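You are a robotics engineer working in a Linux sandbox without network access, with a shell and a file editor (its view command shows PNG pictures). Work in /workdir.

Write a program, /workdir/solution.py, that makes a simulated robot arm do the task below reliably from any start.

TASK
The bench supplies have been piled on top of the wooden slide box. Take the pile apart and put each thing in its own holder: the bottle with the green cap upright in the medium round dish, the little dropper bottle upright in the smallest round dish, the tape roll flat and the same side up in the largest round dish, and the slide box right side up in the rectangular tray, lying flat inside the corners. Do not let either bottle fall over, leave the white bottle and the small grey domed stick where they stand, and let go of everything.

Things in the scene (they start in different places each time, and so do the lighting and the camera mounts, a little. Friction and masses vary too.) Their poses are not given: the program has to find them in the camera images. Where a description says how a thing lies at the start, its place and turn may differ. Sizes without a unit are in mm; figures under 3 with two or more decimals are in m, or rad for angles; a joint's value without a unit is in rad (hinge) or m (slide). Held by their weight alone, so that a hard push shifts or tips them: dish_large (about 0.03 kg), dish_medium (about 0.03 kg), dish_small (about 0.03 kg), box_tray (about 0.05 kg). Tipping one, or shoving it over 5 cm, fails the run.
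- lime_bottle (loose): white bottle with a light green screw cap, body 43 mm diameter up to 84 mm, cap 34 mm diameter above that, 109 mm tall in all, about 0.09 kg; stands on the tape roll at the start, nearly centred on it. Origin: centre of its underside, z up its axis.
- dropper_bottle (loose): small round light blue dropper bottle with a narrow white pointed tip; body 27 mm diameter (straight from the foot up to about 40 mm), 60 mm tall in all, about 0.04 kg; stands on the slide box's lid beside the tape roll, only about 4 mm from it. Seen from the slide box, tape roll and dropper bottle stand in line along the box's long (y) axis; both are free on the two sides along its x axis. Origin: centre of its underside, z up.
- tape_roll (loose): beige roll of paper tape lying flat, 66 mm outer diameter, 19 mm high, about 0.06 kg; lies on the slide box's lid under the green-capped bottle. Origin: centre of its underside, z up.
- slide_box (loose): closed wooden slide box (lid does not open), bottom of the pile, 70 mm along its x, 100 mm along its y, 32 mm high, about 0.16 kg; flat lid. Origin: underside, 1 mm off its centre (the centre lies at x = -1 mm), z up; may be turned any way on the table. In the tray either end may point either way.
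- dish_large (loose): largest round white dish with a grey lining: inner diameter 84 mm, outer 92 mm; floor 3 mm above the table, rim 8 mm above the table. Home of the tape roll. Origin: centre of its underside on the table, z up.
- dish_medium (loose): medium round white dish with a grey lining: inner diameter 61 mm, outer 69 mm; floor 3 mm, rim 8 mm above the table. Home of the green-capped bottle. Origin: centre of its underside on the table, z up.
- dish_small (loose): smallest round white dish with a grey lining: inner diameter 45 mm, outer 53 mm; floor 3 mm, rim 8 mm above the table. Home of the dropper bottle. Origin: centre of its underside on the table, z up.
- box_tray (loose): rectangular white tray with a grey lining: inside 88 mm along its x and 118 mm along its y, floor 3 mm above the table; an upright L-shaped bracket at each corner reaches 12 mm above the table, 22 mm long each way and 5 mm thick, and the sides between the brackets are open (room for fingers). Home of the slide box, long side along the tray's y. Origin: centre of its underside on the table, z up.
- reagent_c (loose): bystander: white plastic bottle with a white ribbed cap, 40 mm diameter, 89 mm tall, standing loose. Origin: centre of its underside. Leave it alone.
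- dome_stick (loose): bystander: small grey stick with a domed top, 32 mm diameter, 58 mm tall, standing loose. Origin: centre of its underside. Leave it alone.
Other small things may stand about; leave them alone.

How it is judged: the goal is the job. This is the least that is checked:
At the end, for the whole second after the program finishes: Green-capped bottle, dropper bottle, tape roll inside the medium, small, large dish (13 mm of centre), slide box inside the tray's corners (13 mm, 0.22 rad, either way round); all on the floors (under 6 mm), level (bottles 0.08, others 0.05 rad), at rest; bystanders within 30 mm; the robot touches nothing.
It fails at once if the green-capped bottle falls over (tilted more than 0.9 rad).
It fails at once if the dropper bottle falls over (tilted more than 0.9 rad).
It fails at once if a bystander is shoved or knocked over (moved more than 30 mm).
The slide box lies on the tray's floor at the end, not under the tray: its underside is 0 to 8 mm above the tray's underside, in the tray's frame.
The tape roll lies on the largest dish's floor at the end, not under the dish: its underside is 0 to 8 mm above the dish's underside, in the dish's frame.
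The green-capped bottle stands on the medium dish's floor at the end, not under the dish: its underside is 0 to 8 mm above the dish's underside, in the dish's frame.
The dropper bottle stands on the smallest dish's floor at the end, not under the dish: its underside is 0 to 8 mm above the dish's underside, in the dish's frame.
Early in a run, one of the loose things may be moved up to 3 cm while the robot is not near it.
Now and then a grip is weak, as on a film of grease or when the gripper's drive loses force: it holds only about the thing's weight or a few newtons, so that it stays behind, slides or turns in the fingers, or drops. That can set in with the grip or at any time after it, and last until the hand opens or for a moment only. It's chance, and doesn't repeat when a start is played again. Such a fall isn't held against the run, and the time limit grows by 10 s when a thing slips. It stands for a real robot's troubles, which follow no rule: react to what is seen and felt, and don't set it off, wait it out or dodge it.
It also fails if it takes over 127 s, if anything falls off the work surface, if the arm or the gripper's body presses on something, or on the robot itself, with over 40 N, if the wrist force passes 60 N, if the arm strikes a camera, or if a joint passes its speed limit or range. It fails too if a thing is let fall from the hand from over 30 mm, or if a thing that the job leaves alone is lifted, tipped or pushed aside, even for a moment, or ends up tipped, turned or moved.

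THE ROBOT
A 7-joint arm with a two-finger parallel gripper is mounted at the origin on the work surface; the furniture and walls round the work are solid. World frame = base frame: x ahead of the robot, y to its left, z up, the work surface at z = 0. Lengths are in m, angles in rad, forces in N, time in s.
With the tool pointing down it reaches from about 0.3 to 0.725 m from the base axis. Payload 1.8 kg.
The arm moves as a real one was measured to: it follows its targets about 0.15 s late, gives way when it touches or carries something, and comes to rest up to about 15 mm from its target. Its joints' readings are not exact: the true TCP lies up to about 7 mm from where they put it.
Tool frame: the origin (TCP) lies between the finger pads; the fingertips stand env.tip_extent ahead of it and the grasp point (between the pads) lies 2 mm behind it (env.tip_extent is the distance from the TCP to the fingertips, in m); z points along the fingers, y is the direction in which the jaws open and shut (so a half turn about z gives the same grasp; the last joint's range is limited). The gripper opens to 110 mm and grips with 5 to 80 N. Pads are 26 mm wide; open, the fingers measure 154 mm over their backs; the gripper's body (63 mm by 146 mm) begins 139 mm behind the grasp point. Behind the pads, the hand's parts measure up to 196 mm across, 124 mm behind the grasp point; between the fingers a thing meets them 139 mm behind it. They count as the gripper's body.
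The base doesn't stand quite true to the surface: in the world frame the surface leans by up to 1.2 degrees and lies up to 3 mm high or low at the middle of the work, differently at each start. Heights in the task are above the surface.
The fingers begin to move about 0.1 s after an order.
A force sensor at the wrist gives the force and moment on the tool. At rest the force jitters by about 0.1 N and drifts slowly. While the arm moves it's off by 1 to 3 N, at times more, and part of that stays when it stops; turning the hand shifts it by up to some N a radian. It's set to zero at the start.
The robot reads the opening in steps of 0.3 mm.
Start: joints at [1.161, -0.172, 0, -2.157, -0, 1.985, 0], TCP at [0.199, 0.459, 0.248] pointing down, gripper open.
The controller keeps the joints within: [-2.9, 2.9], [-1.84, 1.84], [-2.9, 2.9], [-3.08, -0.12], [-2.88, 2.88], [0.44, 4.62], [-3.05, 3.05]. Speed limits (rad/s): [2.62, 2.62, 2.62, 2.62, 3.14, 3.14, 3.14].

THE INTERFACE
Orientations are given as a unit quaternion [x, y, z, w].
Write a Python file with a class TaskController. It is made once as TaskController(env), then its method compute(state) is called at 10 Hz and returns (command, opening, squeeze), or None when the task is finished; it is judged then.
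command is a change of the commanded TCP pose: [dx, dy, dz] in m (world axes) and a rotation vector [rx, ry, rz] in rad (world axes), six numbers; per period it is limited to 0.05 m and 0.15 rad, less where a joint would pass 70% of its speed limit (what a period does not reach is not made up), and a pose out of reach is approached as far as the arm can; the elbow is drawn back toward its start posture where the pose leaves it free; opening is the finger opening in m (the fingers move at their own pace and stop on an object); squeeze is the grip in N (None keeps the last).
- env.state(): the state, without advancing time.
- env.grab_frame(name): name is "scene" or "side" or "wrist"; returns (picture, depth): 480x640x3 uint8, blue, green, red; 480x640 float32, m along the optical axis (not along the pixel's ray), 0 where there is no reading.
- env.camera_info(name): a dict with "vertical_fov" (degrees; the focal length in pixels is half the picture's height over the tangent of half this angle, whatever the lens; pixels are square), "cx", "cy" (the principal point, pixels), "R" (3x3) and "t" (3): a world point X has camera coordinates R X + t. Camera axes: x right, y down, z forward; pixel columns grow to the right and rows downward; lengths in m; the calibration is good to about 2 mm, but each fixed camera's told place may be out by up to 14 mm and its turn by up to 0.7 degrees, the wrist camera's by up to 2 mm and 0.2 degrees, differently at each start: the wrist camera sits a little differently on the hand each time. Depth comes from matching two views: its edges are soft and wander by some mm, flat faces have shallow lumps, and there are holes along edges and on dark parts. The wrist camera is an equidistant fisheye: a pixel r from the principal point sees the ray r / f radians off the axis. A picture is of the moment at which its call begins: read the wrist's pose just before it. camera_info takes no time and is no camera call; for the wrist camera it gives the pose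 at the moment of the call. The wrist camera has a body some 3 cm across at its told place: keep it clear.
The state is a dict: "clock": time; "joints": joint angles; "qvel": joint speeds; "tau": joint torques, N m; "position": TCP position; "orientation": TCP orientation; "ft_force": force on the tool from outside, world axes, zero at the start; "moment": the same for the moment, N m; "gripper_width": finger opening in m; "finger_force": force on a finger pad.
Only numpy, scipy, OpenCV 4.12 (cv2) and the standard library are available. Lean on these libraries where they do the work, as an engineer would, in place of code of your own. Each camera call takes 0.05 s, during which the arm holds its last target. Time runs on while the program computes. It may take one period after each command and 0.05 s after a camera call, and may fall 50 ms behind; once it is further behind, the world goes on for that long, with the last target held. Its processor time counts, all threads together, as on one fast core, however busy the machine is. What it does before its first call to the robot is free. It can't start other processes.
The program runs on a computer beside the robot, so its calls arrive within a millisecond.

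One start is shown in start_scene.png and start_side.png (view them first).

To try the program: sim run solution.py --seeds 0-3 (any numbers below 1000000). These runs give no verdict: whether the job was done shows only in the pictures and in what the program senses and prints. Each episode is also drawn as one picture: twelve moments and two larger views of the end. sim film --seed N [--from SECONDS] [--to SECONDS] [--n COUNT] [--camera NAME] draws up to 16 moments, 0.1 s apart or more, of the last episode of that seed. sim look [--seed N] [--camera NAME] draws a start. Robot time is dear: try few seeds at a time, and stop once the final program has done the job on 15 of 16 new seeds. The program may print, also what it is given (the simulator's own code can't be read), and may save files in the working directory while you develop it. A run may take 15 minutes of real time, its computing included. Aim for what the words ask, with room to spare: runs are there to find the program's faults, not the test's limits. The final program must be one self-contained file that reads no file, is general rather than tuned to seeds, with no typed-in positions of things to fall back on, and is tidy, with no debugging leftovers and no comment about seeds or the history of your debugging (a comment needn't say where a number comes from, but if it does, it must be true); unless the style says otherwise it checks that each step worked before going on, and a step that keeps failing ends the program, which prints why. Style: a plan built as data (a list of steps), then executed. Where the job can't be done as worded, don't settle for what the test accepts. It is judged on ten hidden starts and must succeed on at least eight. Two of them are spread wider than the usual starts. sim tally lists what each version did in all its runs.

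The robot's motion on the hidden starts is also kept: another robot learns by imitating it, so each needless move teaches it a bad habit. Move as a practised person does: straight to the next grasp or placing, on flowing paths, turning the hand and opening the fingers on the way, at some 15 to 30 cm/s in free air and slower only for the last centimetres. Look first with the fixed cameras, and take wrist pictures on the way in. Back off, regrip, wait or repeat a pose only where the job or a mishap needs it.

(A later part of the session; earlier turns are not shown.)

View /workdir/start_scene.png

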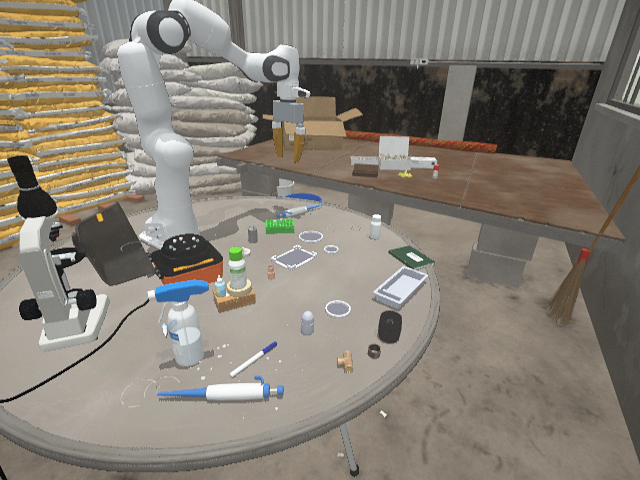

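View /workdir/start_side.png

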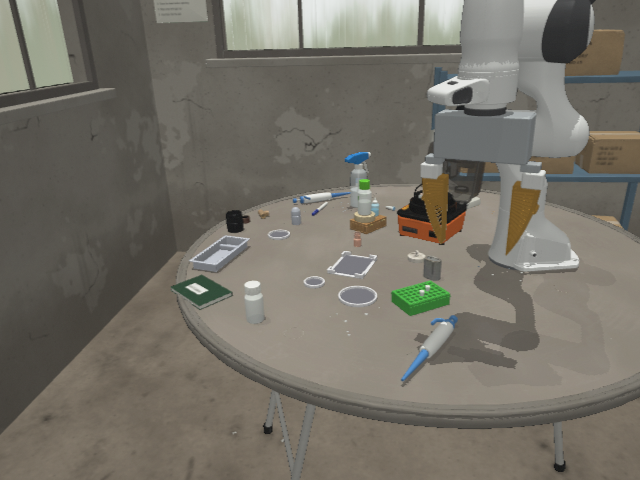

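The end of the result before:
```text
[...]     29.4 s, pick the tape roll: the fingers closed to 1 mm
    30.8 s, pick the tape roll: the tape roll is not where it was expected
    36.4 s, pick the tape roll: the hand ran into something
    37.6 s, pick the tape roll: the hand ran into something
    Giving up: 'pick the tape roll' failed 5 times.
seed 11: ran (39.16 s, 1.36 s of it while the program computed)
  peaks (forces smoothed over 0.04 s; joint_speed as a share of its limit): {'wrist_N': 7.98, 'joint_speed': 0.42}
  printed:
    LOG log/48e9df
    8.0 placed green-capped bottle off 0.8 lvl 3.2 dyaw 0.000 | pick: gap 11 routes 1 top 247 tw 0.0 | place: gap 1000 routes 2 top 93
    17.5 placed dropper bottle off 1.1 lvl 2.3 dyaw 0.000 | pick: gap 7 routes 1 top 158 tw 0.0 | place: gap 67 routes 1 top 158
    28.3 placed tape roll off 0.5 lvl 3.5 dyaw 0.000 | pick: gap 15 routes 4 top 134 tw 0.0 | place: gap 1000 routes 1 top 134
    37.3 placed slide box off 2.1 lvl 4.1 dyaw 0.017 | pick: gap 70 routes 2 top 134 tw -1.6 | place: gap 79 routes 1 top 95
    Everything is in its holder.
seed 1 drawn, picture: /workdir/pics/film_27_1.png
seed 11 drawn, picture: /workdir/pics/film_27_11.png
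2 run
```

```bash
cd /workdir; grep -v -E 'cpu|dish|slide box' log/15*/log.txt | awk '/STEP pick the tape/{f=1} f' | cut -c1-135 | sed -n '30,260p'; grep -E 'YAW|ROUTE|STEP|FRAME' log/48*/log.txt | tr '\n' ' ' | sed 's/STEP/\nSTEP/g;s/  */ /g;s/ wrist//g'
```

```text
  FRAME 31 wrist 17.05
    SEE tape roll new [559.8  14.8  34.2] yaw 0.00 lvl 32.9 sc 0.86
    YAW -1.11 gap 45.9
17.33 ref [559.9  14.7  76.1] -1.11 err [-2.4 -0.   2.4] tilt [-0. 10. -1.] F [-1.8  0.5 -1.7] w 90.0 ff 0.0
17.43 ref [560.   14.8  69.1] -1.11 err [-1.5 -0.3  8.4] tilt [-1.  8. -1.] F [-1.9  0.9  0.5] w 90.0 ff 0.0
17.53 ref [560.   14.9  64. ] -1.11 err [-0.8 -0.1 10.1] tilt [ 0.  6. -1.] F [-1.1  1.7  0.5] w 90.0 ff 0.0
17.63 ref [560.   14.9  60.1] -1.11 err [-0.7  0.2  7.6] tilt [ 1.  6. -1.] F [-2.2  0.8 -0.1] w 90.0 ff 0.0
17.73 ref [560.   14.9  57.2] -1.11 err [-0.5  0.3  4. ] tilt [ 2.  5. -1.] F [-1.3  2.  -0.1] w 90.0 ff 0.0
17.83 ref [560.   14.9  57.2] -1.11 err [ 0.   0.2 -0.9] tilt [ 3.  4. -2.] F [-1.6  1.5 -0.5] w 90.0 ff 0.0
17.93 ref [560.   14.9  57.2] -1.11 err [ 0.4  0.1 -2.6] tilt [ 3.  3. -2.] F [-2.2  1.3 -0.2] w 90.0 ff 0.0
18.03 ref [560.   14.9  57.2] -1.11 err [ 0.5  0.2 -2.5] tilt [ 3.  2. -2.] F [-1.9  1.2 -0. ] w 74.0 ff 0.0
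18.13 ref [560.   14.9  57.2] -1.11 err [ 0.5  0.6 -2.4] tilt [ 2.  2. -1.] F [-1.1  1.4 -0.4] w 62.3 ff 30.0
18.23 ref [560.   14.9  57.2] -1.11 err [ 0.5  0.5 -2.4] tilt [ 2.  2. -1.] F [-2.2  0.9 -0.4] w 62.3 ff 30.0
18.33 ref [560.   14.9  60.3] -1.11 err [ 0.5  0.3 -5.4] tilt [ 2.  2. -1.] F [-1.4  0.9 -0.1] w 62.9 ff 9.3
18.43 ref [560.1  14.9  68.7] -1.11 err [  0.8   0.1 -13.1] tilt [ 1.  1. -1.] F [-2.   0.9 -1.3] w 62.9 ff 8.8
18.53 ref [560.2  15.   83.2] -1.11 err [  2.5   0.  -22.9] tilt [ 1. -3. -1.] F [-2.8  0.9 -0.8] w 62.9 ff 8.8
18.63 ref [560.4  15.   97.2] -1.11 err [  4.6  -0.4 -25.6] tilt [-1. -5. -1.] F [-1.6  0.9 -2. ] w 62.9 ff 8.8
  FRAME 32 wrist 18.63
    HOLD [ 0.1 -0.4 20.6] tw 0.000 [   -3.     1. -1000.]
18.78 ref [560.4  15.   97.2] -1.11 err [ 6.1 -1.1 -0.9] tilt [-4. -8. -2.] F [-2.5  2.3  2.4] w 62.9 ff 8.8
18.88 ref [560.4  15.   97.2] -1.11 err [ 3.8 -1.4  7.9] tilt [-6. -8. -1.] F [-1.6  0.8  2.1] w 62.9 ff 8.8
  FRAME 33 wrist 18.88
    HOLD [ 0.2 -1.7 20.6] tw 0.000 [   -3.     1. -1000.]
19.03 ref [560.3  15.   94.6] -1.11 err [-2.2 -1.3  8.2] tilt [-6.  1. -1.] F [-2.5  1.2 -0.3] w 62.9 ff 8.8
19.13 ref [560.3  15.   87.4] -1.11 err [-5.3 -1.1 11.7] tilt [-6.  6. -1.] F [-2.4  0.3 -0.3] w 62.9 ff 8.8
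19.23 ref [560.2  15.   79.1] -1.11 err [-4.6 -0.9 13.9] tilt [-5.  4. -2.] F [-0.8  0.4  0.2] w 62.9 ff 8.8
19.33 ref [560.1  15.   72.9] -1.11 err [-3.8 -0.9 10.7] tilt [-5.  3. -2.] F [-1.9  0.5 -0.1] w 62.9 ff 8.8
19.43 ref [560.1  14.9  68.2] -1.11 err [-2.8 -0.7  5.4] tilt [-3.  3. -2.] F [-1.6  1.  -1. ] w 62.9 ff 8.8
19.53 ref [560.1  14.9  64.6] -1.11 err [-1.5 -0.4  1.1] tilt [-2.  3. -2.] F [-1.5  0.3 -1.4] w 62.9 ff 8.8
19.63 ref [560.1  14.9  61.9] -1.11 err [-0.4 -0.4 -0.9] tilt [-2.  2. -2.] F [-2.   0.8 -1. ] w 62.9 ff 8.8
19.73 ref [560.   14.9  59.4] -1.11 err [ 0.4 -0.5 -0.3] tilt [-2.  0. -2.] F [-2.   0.8 -0.8] w 62.9 ff 8.8
19.83 ref [560.   14.9  56.9] -1.11 err [ 0.9 -0.5  1.4] tilt [-2. -1. -2.] F [-1.5  0.8 -0.5] w 62.9 ff 8.8
19.93 ref [560.   14.9  54.4] -1.11 err [ 1.1 -0.4  2.6] tilt [-2. -1. -2.] F [-1.8  0.8 -0.4] w 62.9 ff 8.8
20.03 ref [560.   14.9  51.9] -1.11 err [ 0.9 -0.2  2.6] tilt [-2. -1. -2.] F [-2.2  1.   0.6] w 62.9 ff 8.8
20.13 ref [559.9  14.9  49.4] -1.11 err [ 0.8 -0.2  2.9] tilt [-2. -1. -2.] F [-2.2  1.3  1. ] w 62.9 ff 8.8
20.23 ref [559.9  14.9  46.9] -1.11 err [ 1.  -0.2  3.7] tilt [-1. -2. -3.] F [-2.3  1.6  4.3] w 63.2 ff 9.5
20.33 ref [559.9  14.9  49.5] -1.11 err [ 1.5 -0.2  1. ] tilt [-1. -3. -2.] F [-1.7  1.2  3.5] w 63.2 ff 8.8
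20.43 ref [559.9  14.9  49.5] -1.11 err [ 1.6 -0.2  1.1] tilt [-1. -4. -3.] F [-1.6  1.3  2.6] w 63.2 ff 8.7
20.53 ref [559.9  14.9  49.5] -1.11 err [1.8 0.2 1.2] tilt [-1. -4. -3.] F [-1.3  1.4  2.1] w 83.8 ff 1.1
20.63 ref [559.9  14.9  49.5] -1.11 err [1.9 0.4 1.2] tilt [-1. -4. -2.] F [-0.8  1.3  2.1] w 89.3 ff 1.1
STEP pick the tape roll
    YAW -1.11 gap 45.9
    ROUTE top 57 T 0.3
20.73 ref [559.9  14.9  49.5] -1.11 err [1.8 0.4 1.2] tilt [-2. -4. -2.] F [-0.7  1.2  2.6] w 90.0 ff 1.1
20.83 ref [559.9  14.9  49.5] -1.11 err [1.8 0.5 1.2] tilt [-0. -4. -1.] F [-0.7  0.9  2.5] w 90.0 ff 1.1
  FRAME 34 wrist 20.83
    SEE tape roll new [554.8   9.8  34.2] yaw 0.00 lvl 33.0 sc 0.86
    YAW -1.11 gap 33.4
21.07 ref [556.9  11.9  49.5] -1.11 err [4.8 3.5 1.2] tilt [ 2. -4.  1.] F [-0.8  1.6  2.5] w 90.0 ff 1.2
21.17 ref [555.8  10.7  51.6] -1.11 err [ 5.5  4.1 -1.2] tilt [ 5. -3.  0.] F [-0.4  2.4  2.8] w 90.0 ff 1.7
21.27 ref [555.3  10.2  54.8] -1.11 err [ 4.7  2.2 -4.2] tilt [ 4. -2.  0.] F [-0.8  2.4  2.2] w 90.0 ff 1.4
21.37 ref [555.1  10.   57.2] -1.11 err [ 3.3  0.7 -5.6] tilt [ 4. -2. -2.] F [-1.1  0.9  0.6] w 90.0 ff 0.2
21.47 ref [555.    9.9  57.2] -1.11 err [ 0.8  0.1 -4.7] tilt [ 3.  0. -3.] F [-1.9  0.8 -0.1] w 90.0 ff 0.0
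21.57 ref [555.    9.9  57.2] -1.11 err [-0.5 -0.3 -3.4] tilt [ 3.  0. -3.] F [-2.   0.6  0.1] w 90.0 ff 0.0
21.67 ref [555.    9.9  57.2] -1.11 err [-1.1 -0.1 -2.1] tilt [ 2.  0. -3.] F [-1.7  1.   0.4] w 90.0 ff 0.0
21.77 ref [555.    9.9  57.2] -1.11 err [-1.3  0.4 -1.1] tilt [ 2.  1. -2.] F [-1.7  1.1  0.3] w 90.0 ff 0.0
21.87 ref [555.    9.9  57.2] -1.11 err [-1.3  0.7 -0.9] tilt [ 2.  1. -1.] F [-2.6  0.9 -0. ] w 74.0 ff 0.0
21.97 ref [555.    9.9  57.2] -1.11 err [-1.3  0.6 -0.9] tilt [ 2.  1. -1.] F [-1.7  1.2 -0.2] w 60.8 ff 30.0
22.07 ref [555.    9.9  57.2] -1.11 err [-1.3  0.6 -0.9] tilt [ 2.  1. -1.] F [-1.6  1.2 -0.1] w 60.8 ff 30.0
22.17 ref [555.    9.9  60.3] -1.11 err [-1.3  0.5 -3.9] tilt [ 2.  1. -1.] F [-1.7  1.3 -0.1] w 60.8 ff 30.0
22.27 ref [555.1   9.9  68.7] -1.11 err [ -1.2   0.3 -11.8] tilt [ 2.  0. -2.] F [-1.2  1.1 -1.5] w 60.5 ff 30.0
22.37 ref [555.2  10.   83.1] -1.11 err [ -0.5   0.1 -21.9] tilt [ 2.  1. -2.] F [-2.7  1.  -2. ] w 60.5 ff 30.0
22.47 ref [555.4  10.   97.2] -1.11 err [  1.2  -0.1 -25.1] tilt [ 1.  1. -2.] F [-1.3  0.5 -1. ] w 60.5 ff 30.0
  FRAME 35 wrist 22.47
    HOLD [ 3.2 -1.2 22. ] tw 0.000 [   -2.    -0. -1000.]
STEP place the tape roll
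    YAW -0.93 gap 86.3
    ROUTE top 167 T 2.6
22.62 ref [554.2  15.6 113.3] -1.11 err [  4.3  -5.9 -16.6] tilt [-0. -2. -4.] F [-0.5 -0.   1. ] w 60.5 ff 30.0
22.72 ref [551.4  29.4 131.6] -1.10 err [  5.6 -17.4 -21.4] tilt [-1. -2. -5.] F [-1.9 -1.9 -0.4] w 60.5 ff 30.0
  FRAME 36 wrist 22.72
    HOLD [ 2.5 -0.8 21.9] tw 0.000 [   -2.    -0. -1000.]
    YAW -0.93 gap 86.3
22.96 ref [547.7  49.9 148.6] -1.09 err [  3.8 -17.   -8.8] tilt [-3. -2.  8.] F [-1.5  1.6  1.2] w 60.5 ff 30.0
23.06 ref [543.3  72.7 161.5] -1.08 err [  5.6 -32.8 -16.7] tilt [-4.  1.  3.] F [-1.7 -1.7 -2.2] w 60.5 ff 30.0
23.16 ref [538.2  98.3 166.2] -1.07 err [  7.8 -39.5 -11.9] tilt [-3.  2.  1.] F [-0.5 -2.  -1.7] w 60.5 ff 30.0
  FRAME 37 wrist 23.16
    HOLD [ 3.  -1.2 21.9] tw 0.000 [   -2.    -0. -1000.]
    YAW -0.93 gap 86.3
23.39 ref [532.5 125.  166.6] -1.06 err [  1.2 -14.6   5.9] tilt [-5. -3. 10.] F [-2.9  3.   0.6] w 60.5 ff 30.0
23.49 ref [527.  151.6 166.6] -1.05 err [  4.7 -36.4   5.6] tilt [-5. -1.  1.] F [-1.  -3.9 -1.8] w 60.5 ff 30.0
23.59 ref [521.6 178.3 165.7] -1.04 err [  5.4 -44.3   5.1] tilt [-5.  1. -3.] F [-2.1 -2.2  0.9] w 60.5 ff 30.0
  FRAME 38 wrist 23.59
    HOLD [ 2.7 -1.  21.9] tw 0.000 [   -2.    -0. -1000.]
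    YAW -0.93 gap 86.2
23.80 ref [516.5 204.6 162.1] -1.03 err [ -2.2 -15.8   5.1] tilt [-3.  2.  6.] F [-2.3  2.9 -0.5] w 60.5 ff 30.0
23.90 ref [511.3 230.5 155.5] -1.02 err [  1.8 -33.2  10.4] tilt [-2.  3. -2.] F [-1.6 -1.6  0.7] w 60.5 ff 30.0
24.00 ref [506.2 256.1 148. ] -1.01 err [  4.2 -40.9  14.5] tilt [ 1.  2. -6.] F [0.1 0.9 0.1] w 60.5 ff 30.0
  FRAME 39 wrist 24.00
    HOLD [ 3.1 -1.  21.9] tw 0.000 [   -2.    -0. -1000.]
    YAW -0.93 gap 86.2
24.15 ref [500.9 281.9 140.6] -1.00 err [ -0.6 -25.2  11.2] tilt [ 3.  4. -1.] F [-3.1  3.3  0.4] w 60.5 ff 30.0
24.25 ref [495.7 307.6 133.1] -0.99 err [ -0.1 -31.   11.7] tilt [ 1.  5. -4.] F [-1.  -0.1  0.9] w 60.5 ff 30.0
24.35 ref [490.5 333.3 125.6] -0.98 err [  1.7 -36.   12.7] tilt [ 2.  3. -6.] F [-1.  -3.  -0.6] w 60.5 ff 30.0
  FRAME 40 wrist 24.35
    HOLD [ 3.4 -0.5 22. ] tw 0.000 [   -2.    -0. -1000.]
    YAW -0.93 gap 87.3
24.50 ref [490.8 364.  121.6] -0.97 err [ -6.3 -30.7   6.4] tilt [ 3.  3. -3.] F [ 0.1  1.4 -1.5] w 60.5 ff 30.0
24.60 ref [487.8 391.6 115.6] -0.96 err [ -5.1 -37.9   8.4] tilt [ 4.  2. -6.] F [-3.1 -0.3 -1.4] w 61.4 ff 21.2
24.70 ref [483.5 418.1 108.6] -0.95 err [ -0.  -38.5  13. ] tilt [10. -5. -7.] F [-0.7  1.7 -0.7] w 62.0 ff 15.4
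  FRAME 41 wrist 24.70
    HOLD [ 3.1 -0.9 22. ] tw 0.000 [   -2.    -0. -1000.]
    YAW -0.93 gap 86.9
24.85 ref [479.  440.9 101.2] -0.94 err [ -0.4 -20.7  11.2] tilt [15. -7. -3.] F [-2.1  3.2  0.5] w 62.0 ff 15.4
24.95 ref [475.9 456.6  91.6] -0.94 err [ -0.6 -18.6  12.9] tilt [13. -3. -2.] F [-1.7  1.4 -1.6] w 62.0 ff 15.4
25.05 ref [474.4 464.   77.6] -0.93 err [ -0.9 -10.6  18.7] tilt [12. -3.  0.] F [-2.   1.8  0.5] w 62.0 ff 15.4
  FRAME 42 wrist 25.05
    HOLD [ 3.4 -1.2 22.1] tw 0.000 [   -2.    -0. -1000.]
    YAW -0.93 gap 90.5
25.20 ref [473.1 467.1  64.4] -0.93 err [-2.8 -1.  14.7] tilt [2. 4. 3.] F [-1.6  1.9 -0.8] w 62.0 ff 15.4
25.30 ref [472.7 468.   54.5] -0.93 err [-1.7 -0.1 13.1] tilt [-3.  7.  3.] F [-1.1  1.7  0.1] w 62.0 ff 15.4
25.40 ref [472.5 468.3  47.1] -0.93 err [-0.4 -0.7  9.1] tilt [-5.  7.  2.] F [-1.8  0.8 -0.4] w 62.0 ff 15.4
25.50 ref [472.5 468.4  41.7] -0.93 err [ 0.1 -0.1  5.1] tilt [-4.  8.  2.] F [-1.7  0.6 -2. ] w 62.0 ff 15.4
25.60 ref [472.4 468.5  37.7] -0.93 err [0.4 0.8 2.7] tilt [-2.  8.  2.] F [-1.8  0.9 -1. ] w 62.0 ff 15.4
25.70 ref [472.4 468.5  34.7] -0.93 err [1.5 0.6 1.7] tilt [-3.  4.  2.] F [-0.8  0.4 -1.2] w 62.0 ff 15.4
25.80 ref [472.4 468.5  32.2] -0.93 err [2.1 0.2 2. ] tilt [-4. -1.  3.] F [-1.9  0.9 -0.7] w 62.0 ff 15.4
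25.90 ref [472.4 468.5  29.7] -0.93 err [1.4 0.4 3.1] tilt [-4. -3.  4.] F [-1.6  1.4 -0.5] w 62.0 ff 15.4
26.00 ref [472.4 468.5  27.2] -0.93 err [0.9 0.  3.7] tilt [-3. -4.  4.] F [-1.9  1.  -0. ] w 62.0 ff 15.4
26.10 ref [472.4 468.5  24.7] -0.93 err [ 0.7 -0.6  3.8] tilt [-2. -3.  0.] F [-0.9  0.9 -0.4] w 62.0 ff 15.4
26.20 ref [472.4 468.5  22.2] -0.93 err [ 0.6 -0.7  4.3] tilt [-2. -4. -2.] F [-1.7  0.9  1.1] w 62.0 ff 15.4
26.30 ref [472.4 468.5  19.7] -0.93 err [ 0.6 -0.6  5.5] tilt [-2. -3. -4.] F [-1.7  0.4  1.4] w 62.3 ff 15.4
26.40 ref [472.3 468.5  17.2] -0.93 err [ 0.5 -0.4  6.2] tilt [-1. -3. -6.] F [-2.   0.4  1.3] w 62.3 ff 15.4
26.50 ref [472.3 468.5  22.4] -0.93 err [ 0.6 -0.1 -0.2] tilt [-0. -3. -8.] F [-1.7  0.7  4.5] w 62.6 ff 15.5
26.60 ref [472.3 468.5  22.4] -0.93 err [1.1 0.5 0.4] tilt [  1.  -4. -10.] F [-1.6  1.3  1.5] w 62.6 ff 14.7
26.70 ref [472.3 468.5  22.4] -0.93 err [1.2 0.7 0.7] tilt [  1.  -4. -11.] F [-2.1  0.7 -0.6] w 78.3 ff 12.1
26.80 ref [472.4 468.5  26.2] -0.93 err [ 1.   0.7 -3.3] tilt [  1.  -4. -11.] F [-1.7  0.7  1.5] w 81.4 ff 20.3
26.90 ref [472.4 468.5  37. ] -0.93 err [  1.2   0.8 -13.6] tilt [  1.  -4. -10.] F [-2.   1.1 -0.8] w 81.7 ff 19.6
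27.00 ref [472.5 468.5  52.4] -0.93 err [  1.7   1.3 -25.4] tilt [ 2. -4. -8.] F [-2.   0.8 -1.7] w 81.7 ff 19.6
  FRAME 43 wrist 27.00
    SEE tape roll new [477.2 467.8  10.1] yaw 0.00 lvl 7.2 sc 0.88
27.15 ref [472.5 468.5  55.4] -0.93 err [ 3.7  3.3 -9.4] tilt [ 4. -4. -6.] F [-0.8  0.5  0.4] w 81.7 ff 19.6
27.25 ref [472.6 468.5  63.2] -0.93 err [ 3.2  2.7 -6.1] tilt [ 3. -4. -5.] F [-1.8  0.9  0.7] w 81.7 ff 19.6
27.35 ref [472.6 468.5  70.3] -0.93 err [ 1.8  1.7 -7. ] tilt [ 1. -2. -3.] F [-2.1  0.8 -0.5] w 81.7 ff 19.6
27.45 ref [472.6 468.5  75.6] -0.93 err [ 0.8  0.9 -7.2] tilt [-1. -1. -2.] F [-1.7  1.2 -1.8] w 81.7 ff 19.6
27.55 ref [472.6 468.5  79.5] -0.93 err [ 0.3  0.2 -6. ] tilt [-2. -0. -1.] F [-1.2  0.2 -0.7] w 81.7 ff 19.6
27.65 ref [472.7 468.5  82.4] -0.93 err [ 0.  -0.3 -4.1] tilt [-2. -0. -1.] F [-1.4  0.4 -1.1] w 81.7 ff 19.6
STEP pick the tape roll
  FRAME 44 wrist 27.65
    SEE tape roll new [475.5 466.4  61.4] yaw 0.00 lvl 58.5 sc 0.87
    YAW -0.93 gap 22.2
    ROUTE top 84 T 0.2
27.80 ref [472.7 468.5  82.4] -0.93 err [-0.4 -0.8  1. ] tilt [-1. -0. -0.] F [-2.4  0.2 -0.4] w 81.7 ff 19.6
27.90 ref [472.7 468.5  82.4] -0.93 err [-0.4 -0.6  1.6] tilt [-0. -1.  0.] F [-2.   0.5 -1.5] w 88.1 ff 29.4
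  FRAME 45 wrist 27.90
    SEE tape roll new [475.9 466.8  66.8] yaw 0.00 lvl 63.8 sc 0.88
    YAW -0.93 gap 18.2
28.05 ref [474.2 467.8  86.5] -0.93 err [-2.1  0.2 -2.7] tilt [-0. -0. -1.] F [-1.5  1.1 -0.8] w 89.3 ff 29.0
28.15 ref [476.  466.7  88.9] -0.93 err [-3.4  0.9 -4.8] tilt [-0.  0. -1.] F [-1.8  1.6 -1.3] w 89.3 ff 29.0
28.25 ref [476.  466.7  89.8] -0.93 err [-1.4 -0.2 -3.8] tilt [ 0.  1. -1.] F [-1.6  0.5 -0.9] w 89.3 ff 29.0
28.35 ref [476.  466.7  89.8] -0.93 err [ 1.  -0.9 -1.5] tilt [ 0.  0. -0.] F [-0.8  0.3 -0.8] w 89.3 ff 29.0
28.45 ref [476.  466.7  89.8] -0.93 err [ 1.5 -0.3 -0.4] tilt [ 1. -1.  0.] F [-1.4  0.7 -0.5] w 89.3 ff 29.0
28.55 ref [476.  466.7  89.8] -0.93 err [ 1.1  0.2 -0.4] tilt [-0. -2.  2.] F [-1.7  0.4 -0.3] w 73.7 ff 14.0
28.65 ref [476.  466.7  89.8] -0.93 err [ 0.5  0.5 -0.4] tilt [-2. -2.  3.] F [-2.   0.5 -3.2] w 44.5 ff 13.0
28.75 ref [476.  466.7  89.8] -0.93 err [ 0.3  0.9 -0.3] tilt [-1. -2.  2.] F [-1.6  1.1 -0.3] w 8.9 ff 12.8
28.85 ref [476.  466.7  89.8] -0.93 err [ 0.6  0.6 -0.2] tilt [-0. -2.  1.] F [-1.8  0.6 -0.2] w 1.2 ff 13.4
28.95 ref [476.  466.7  89.8] -0.93 err [ 1.   0.1 -0.3] tilt [-1. -2.  0.] F [-1.8  1.  -0.3] w 0.6 ff 13.9
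29.05 ref [476.  466.7  89.8] -0.93 err [ 1.   0.1 -0.4] tilt [-2. -3. -0.] F [-1.4  1.  -0.5] w 0.6 ff 13.9
29.15 ref [476.  466.7  89.8] -0.93 err [ 0.7  0.4 -0.4] tilt [-1. -2. -1.] F [-1.3  1.3 -0.5] w 26.4 ff 12.8
29.25 ref [476.  466.7  89.8] -0.93 err [ 0.8  0.3 -0.4] tilt [-2. -3. -1.] F [-1.7  1.2 -0.6] w 66.6 ff 12.8
29.35 ref [476.  466.7  89.8] -0.93 err [ 1.   0.  -0.4] tilt [-3. -3. -1.] F [-1.7  0.9 -0.5] w 87.2 ff 12.8
STEP pick the tape roll
    YAW -0.93 gap 18.2
    ROUTE top 90 T 0.1
29.45 ref [476.  466.7  89.8] -0.93 err [ 1.   0.  -0.5] tilt [-3. -3. -2.] F [-1.6  0.9 -0.4] w 89.6 ff 12.8
29.55 ref [476.  466.7  89.8] -0.93 err [ 0.6  0.4 -0.4] tilt [-1. -1. -1.] F [-1.5  1.1 -0.4] w 90.0 ff 12.8
  FRAME 46 wrist 29.55
    SEE tape roll OLD [475.9 466.8  66.8] yaw 0.00 lvl 63.8 sc 0.88
    YAW -0.93 gap 92.9
29.70 ref [476.  466.8  89.8] -0.93 err [0.2 1.  0. ] tilt [3. 1. 2.] F [-1.4  0.9 -0.7] w 90.0 ff 12.8
29.80 ref [476.  466.8  89.8] -0.93 err [0.4 0.9 0.1] tilt [3. 1. 2.] F [-1.7  0.7 -0.5] w 90.0 ff 12.8
29.90 ref [476.  466.8  89.8] -0.93 err [0.7 0.6 0.1] tilt [ 2. -0.  2.] F [-1.6  0.7 -0.4] w 90.0 ff 12.8
  FRAME 47 wrist 29.90
    SEE tape roll OLD [475.9 466.8  66.8] yaw 0.00 lvl 63.8 sc 0.88
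    YAW -0.93 gap 92.9
30.05 ref [476.  466.8  89.8] -0.93 err [0.7 0.5 0.1] tilt [-1. -2.  3.] F [-2.   0.7  0.1] w 90.0 ff 12.9
30.15 ref [476.  466.8  89.8] -0.93 err [0.6 0.7 0.1] tilt [-0. -2.  3.] F [-2.   0.8  0. ] w 90.0 ff 12.9
30.25 ref [476.  466.8  89.8] -0.93 err [0.5 0.8 0.2] tilt [ 0. -2.  2.] F [-1.9  1.1 -0.2] w 90.0 ff 12.8
  FRAME 48 wrist 30.25
    SEE tape roll OLD [475.9 466.8  66.8] yaw 0.00 lvl 63.8 sc 0.88
    YAW -0.93 gap 92.9
30.40 ref [476.  466.8  89.8] -0.93 err [0.8 0.4 0.1] tilt [ 0. -1.  1.] F [-1.6  1.2 -0.4] w 90.0 ff 12.9
30.50 ref [476.  466.8  89.8] -0.93 err [1.  0.3 0.1] tilt [ 0. -2.  0.] F [-1.7  1.1 -0.1] w 90.0 ff 12.9
30.60 ref [476.  466.8  89.8] -0.93 err [1.  0.2 0.1] tilt [ 0. -2.  0.] F [-1.6  1.2 -0.2] w 90.0 ff 12.9
  FRAME 49 wrist 30.60
    SEE tape roll OLD [475.9 466.8  66.8] yaw 0.00 lvl 63.8 sc 0.88
    YAW -0.93 gap 93.1
30.75 ref [476.  466.8  89.8] -0.93 err [0.9 0.3 0.1] tilt [-0. -2.  1.] F [-2.   1.1 -0.2] w 90.0 ff 12.9
STEP pick the tape roll
  FRAME 50 wrist 30.75
    SEE tape roll OLD [475.9 466.8  66.8] yaw 0.00 lvl 63.8 sc 0.88
  FRAME 51 scene 30.80
  FRAME 52 side 30.85
    ROUTE top 270 T 2.4
31.00 ref [475.7 466.5  92.7] -0.93 err [ 1.   0.8 -2.8] tilt [ 0. -1. -4.] F [-1.5  0.9 -0.4] w 90.0 ff 12.9
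31.10 ref [474.8 465.5 100.8] -0.92 err [ 1.6  1.4 -9.9] tilt [ -0.  -1. -15.] F [-0.9  1.2 -1.8] w 90.0 ff 12.8
31.20 ref [471.9 462.7 112.6] -0.88 err [  3.1   2.8 -17.2] tilt [ -3.   1. -42.] F [-1.3  1.9 -1.6] w 90.0 ff 12.8
31.30 ref [466.1 457.  123.1] -0.81 err [  7.6   6.9 -17.7] tilt [ -5.   1. -94.] F [-1.1  2.2 -1.2] w 90.0 ff 12.8
31.40 ref [458.3 449.3 132.9] -0.71 err [ 12.5  11.3 -14.1] tilt [  -6.    1. -147.] F [-2.2  1.3  0.9] w 90.0 ff 12.6
31.50 ref [450.1 441.3 142.6] -0.60 err [ 15.7  14.3 -11.1] tilt [  -5.   -3. -175.] F [-2.1  1.7  1.3] w 90.0 ff 13.2
31.60 ref [442.  433.3 152.3] -0.50 err [ 17.1  15.6 -10. ] tilt [  -2.   -7. -185.] F [-1.1  1.  -1.6] w 90.0 ff 11.7
31.70 ref [433.8 425.3 161.9] -0.39 err [ 16.4  16.1 -10.1] tilt [   3.   -6. -187.] F [-3.4 -0.6  0.2] w 90.0 ff 11.9
31.80 ref [425.6 417.3 171.6] -0.29 err [ 14.5  15.5 -10.6] tilt [   6.    1. -187.] F [-1.6 -0.   0.4] w 90.0 ff 11.9
31.90 ref [417.5 409.4 181.3] -0.18 err [ 11.5  11.8 -10.6] tilt [  -5.   10. -184.] F [-1.2 -0.9 -0.6] w 90.0 ff 11.9
32.00 ref [409.3 401.4 191. ] -0.08 err [ 9.4  9.6 -9.8] tilt [ -13.   14. -181.] F [-2.4 -0.7 -0.6] w 90.0 ff 11.9
32.10 ref [401.2 393.4 200.6] 0.03 err [ 8.3  9.3 -9.3] tilt [ -17.   13. -177.] F [-1.5  0.9 -0.9] w 90.0 ff 11.9
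32.20 ref [393.  385.4 210.3] 0.13 err [ 7.9  9.2 -9.4] tilt [ -18.   10. -173.] F [-1.6 -0.5 -0.2] w 90.0 ff 11.9
32.30 ref [384.9 377.4 220. ] 0.24 err [ 7.8  9.1 -9.8] tilt [ -19.    8. -169.] F [-0.5  0.2 -0.2] w 90.0 ff 11.9
32.40 ref [376.7 369.4 229.7] 0.34 err [  7.4   9.4 -10.2] tilt [ -17.    7. -166.] F [-0.5  0.1 -2.4] w 90.0 ff 11.9
32.50 ref [368.6 361.4 239.4] 0.44 err [  7.2   9.6 -10.4] tilt [ -17.    6. -162.] F [-1.  -0.2 -0.3] w 90.0 ff 11.9
32.60 ref [361.2 354.2 248. ] 0.54 err [ 6.5  8.8 -9.4] tilt [ -16.    4. -148.] F [-0.1 -0.7 -1.3] w 90.0 ff 11.9
32.70 ref [355.7 348.8 254.6] 0.61 err [ 4.9  5.9 -6.6] tilt [ -16.    3. -117.] F [-1.  -0.3 -0.2] w 90.0 ff 11.9
32.80 ref [351.7 344.8 259.4] 0.66 err [ 3.1  2.1 -3.4] tilt [-14.   0. -81.] F [-0.9  0.7  1. ] w 90.0 ff 11.9
32.90 ref [348.7 341.9 263. ] 0.70 err [ 1.5 -0.8 -1.1] tilt [-11.  -2. -48.] F [-0.   0.5  1.2] w 90.0 ff 11.9
33.00 ref [346.5 339.7 265.6] 0.73 err [ 0.  -1.8 -0.4] tilt [ -8.  -4. -21.] F [-1.9  0.3  1.3] w 90.0 ff 11.9
33.10 ref [344.8 338.1 267.5] 0.75 err [-1.2 -1.4 -0.8] tilt [-5. -4. -1.] F [-1.1 -0.7 -0.2] w 90.0 ff 11.9
33.20 ref [343.6 336.9 268.9] 0.76 err [-1.7 -0.4 -1.6] tilt [-3. -4. 12.] F [-0.4 -0.4 -0.2] w 90.0 ff 11.9
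33.30 ref [342.7 336.1 270. ] 0.78 err [-1.   0.2 -2. ] tilt [-2. -4. 18.] F [ 0.1 -0.2  0.3] w 90.0 ff 11.9
  FRAME 53 wrist 33.30
    SEE tape roll new [452.9 435.6   4.3] yaw 0.00 lvl 0.5 sc 0.87
    YAW -0.10 gap 4.3
    ROUTE top 290 T 2.5
33.45 ref [343.5 336.8 273.5] 0.77 err [-1.4 -1.2 -5.1] tilt [-2. -5. 37.] F [-0.1 -0.1 -0.4] w 90.0 ff 11.9
33.55 ref [346.  339.  281.3] 0.75 err [ -3.3  -3.4 -11.3] tilt [-1. -6. 54.] F [-1.2  0.6 -1.4] w 90.0 ff 11.9
33.65 ref [351.9 344.3 287.8] 0.70 err [ -7.5  -7.6 -12.2] tilt [ 4. -6. 90.] F [-0.1  0.4 -0.6] w 90.0 ff 11.9
33.75 ref [361.2 352.7 289.7] 0.63 err [-12.9 -12.5  -4.8] tilt [  9. -10. 132.] F [-1.  -0.4 -0.8] w 90.0 ff 11.9
33.85 ref [373.  363.3 289.8] 0.54 err [-18.1 -16.6   3. ] tilt [ 14. -16. 169.] F [ 0.2 -0.6  1.6] w 90.0 ff 11.9
  FRAME 54 wrist 33.85
    SEE tape roll new [452.4 435.3   4.2] yaw 0.00 lvl 0.4 sc 0.85
    YAW 0.08 gap 1.1
34.00 ref [384.8 374.1 289.8] 0.52 err [-16.  -13.5   5. ] tilt [ 17. -16.  81.] F [-0.8 -2.1  0.7] w 90.0 ff 11.9
34.10 ref [396.9 385.  289.8] 0.48 err [-18.9 -15.5   1.7] tilt [ 14. -10.  83.] F [-1.9 -0.6 -1.6] w 90.0 ff 11.9
 FRAME 0 scene 0.00 FRAME 1 side 0.05 
STEP pick the green-capped bottle YAW 1.16 gap 1000.0 ROUTE top 247 T 2.1 FRAME 2 0.69 YAW 1.16 gap 7.1 FRAME 3 1.04 YAW 1.16 gap 7.4 FRAME 4 1.39 YAW 1.16 gap 61.0 FRAME 5 1.74 YAW 1.16 gap 10.6 FRAME 6 3.69 
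STEP place the green-capped bottle YAW 1.16 gap 1000.0 ROUTE top 178 T 2.6 FRAME 7 3.94 YAW 1.16 gap 1000.0 FRAME 8 4.29 YAW 1.16 gap 1000.0 FRAME 9 4.64 YAW 1.16 gap 1000.0 FRAME 10 4.99 YAW 1.16 gap 1000.0 FRAME 11 5.34 YAW 1.16 gap 1000.0 FRAME 12 5.69 YAW 1.16 gap 1000.0 FRAME 13 6.04 YAW 1.16 gap 1000.0 FRAME 14 6.39 YAW 1.16 gap 1000.0 ROUTE top 93 T 0.5 FRAME 15 7.94 
STEP pick the dropper bottle YAW 2.03 gap 8.2 ROUTE top 158 T 3.0 FRAME 16 8.89 YAW 2.03 gap 8.3 FRAME 17 9.24 YAW 2.03 gap 8.3 FRAME 18 9.59 YAW 2.03 gap 8.0 FRAME 19 9.94 YAW 2.03 gap 8.7 FRAME 20 10.29 YAW 2.21 gap 7.3 FRAME 21 12.14 
STEP place the dropper bottle YAW 0.81 gap 68.3 ROUTE top 158 T 3.6 FRAME 22 12.39 YAW 0.81 gap 68.3 FRAME 23 12.74 YAW 0.81 gap 68.3 FRAME 24 13.09 YAW 0.81 gap 68.3 FRAME 25 13.44 YAW 0.81 gap 68.3 FRAME 26 13.79 YAW 0.81 gap 68.3 FRAME 27 14.14 YAW 0.81 gap 68.3 FRAME 28 14.49 YAW 0.81 gap 68.3 FRAME 29 14.84 YAW 0.81 gap 68.3 FRAME 30 15.19 YAW 0.81 gap 68.3 FRAME 31 15.54 YAW 0.81 gap 65.8 FRAME 32 15.89 YAW 0.81 gap 67.4 FRAME 33 17.44 
STEP pick the tape roll YAW 0.64 gap 12.0 ROUTE top 159 T 3.6 FRAME 34 18.99 YAW 0.64 gap 12.1 FRAME 35 19.34 YAW -0.58 gap 14.4 ROUTE top 145 T 2.4 FRAME 36 19.77 YAW -0.58 gap 3.5 FRAME 37 20.18 YAW -0.58 gap 13.7 FRAME 38 20.57 YAW 0.64 gap 12.1 ROUTE top 139 T 1.5 FRAME 39 20.99 YAW -0.58 gap 15.3 ROUTE top 134 T 1.6 FRAME 40 21.41 YAW -0.58 gap 14.7 FRAME 41 21.85 YAW -0.58 gap 14.9 FRAME 42 22.29 YAW -0.58 gap 15.2 FRAME 43 22.73 YAW -0.58 gap 15.2 FRAME 44 24.17 
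STEP place the tape roll YAW -0.58 gap 104.2 ROUTE top 134 T 2.4 FRAME 45 24.42 YAW -0.58 gap 104.2 FRAME 46 24.82 YAW -0.58 gap 104.2 FRAME 47 25.25 YAW -0.58 gap 1000.0 FRAME 48 25.69 YAW -0.58 gap 1000.0 FRAME 49 26.04 YAW -0.58 gap 1000.0 FRAME 50 26.39 YAW -0.58 gap 1000.0 FRAME 51 26.74 YAW -0.58 gap 1000.0 FRAME 52 28.29 
STEP pick the slide box YAW -0.99 gap -7.2 ROUTE top 132 T 2.4 FRAME 53 28.64 YAW -0.99 gap -7.2 FRAME 54 28.99 YAW -0.99 gap -7.2 FRAME 55 29.34 YAW 0.56 gap 69.2 ROUTE top 134 T 2.1 FRAME 56 29.69 YAW 0.59 gap 72.4 FRAME 57 30.04 YAW 0.59 gap 75.0 FRAME 58 30.39 YAW 0.59 gap 73.8 FRAME 59 30.74 YAW 0.59 gap 71.1 FRAME 60 31.09 YAW 0.59 gap 70.5 FRAME 61 32.54 
STEP place the slide box YAW 0.80 gap 76.3 ROUTE top 95 T 3.1 FRAME 62 32.79 YAW 0.80 gap 76.3 FRAME 63 33.14 YAW 0.79 gap 77.3 FRAME 64 33.49 YAW 0.80 gap 76.3 FRAME 65 33.84 YAW 0.82 gap 71.1 FRAME 66 34.26 YAW 0.79 gap 77.6 FRAME 67 34.61 YAW 0.79 gap 78.4 FRAME 68 34.96 YAW 0.77 gap 79.6 FRAME 69 35.31 YAW 0.79 gap 79.8 FRAME 70 35.66 YAW 0.80 gap 79.3 FRAME 71 37.21
```

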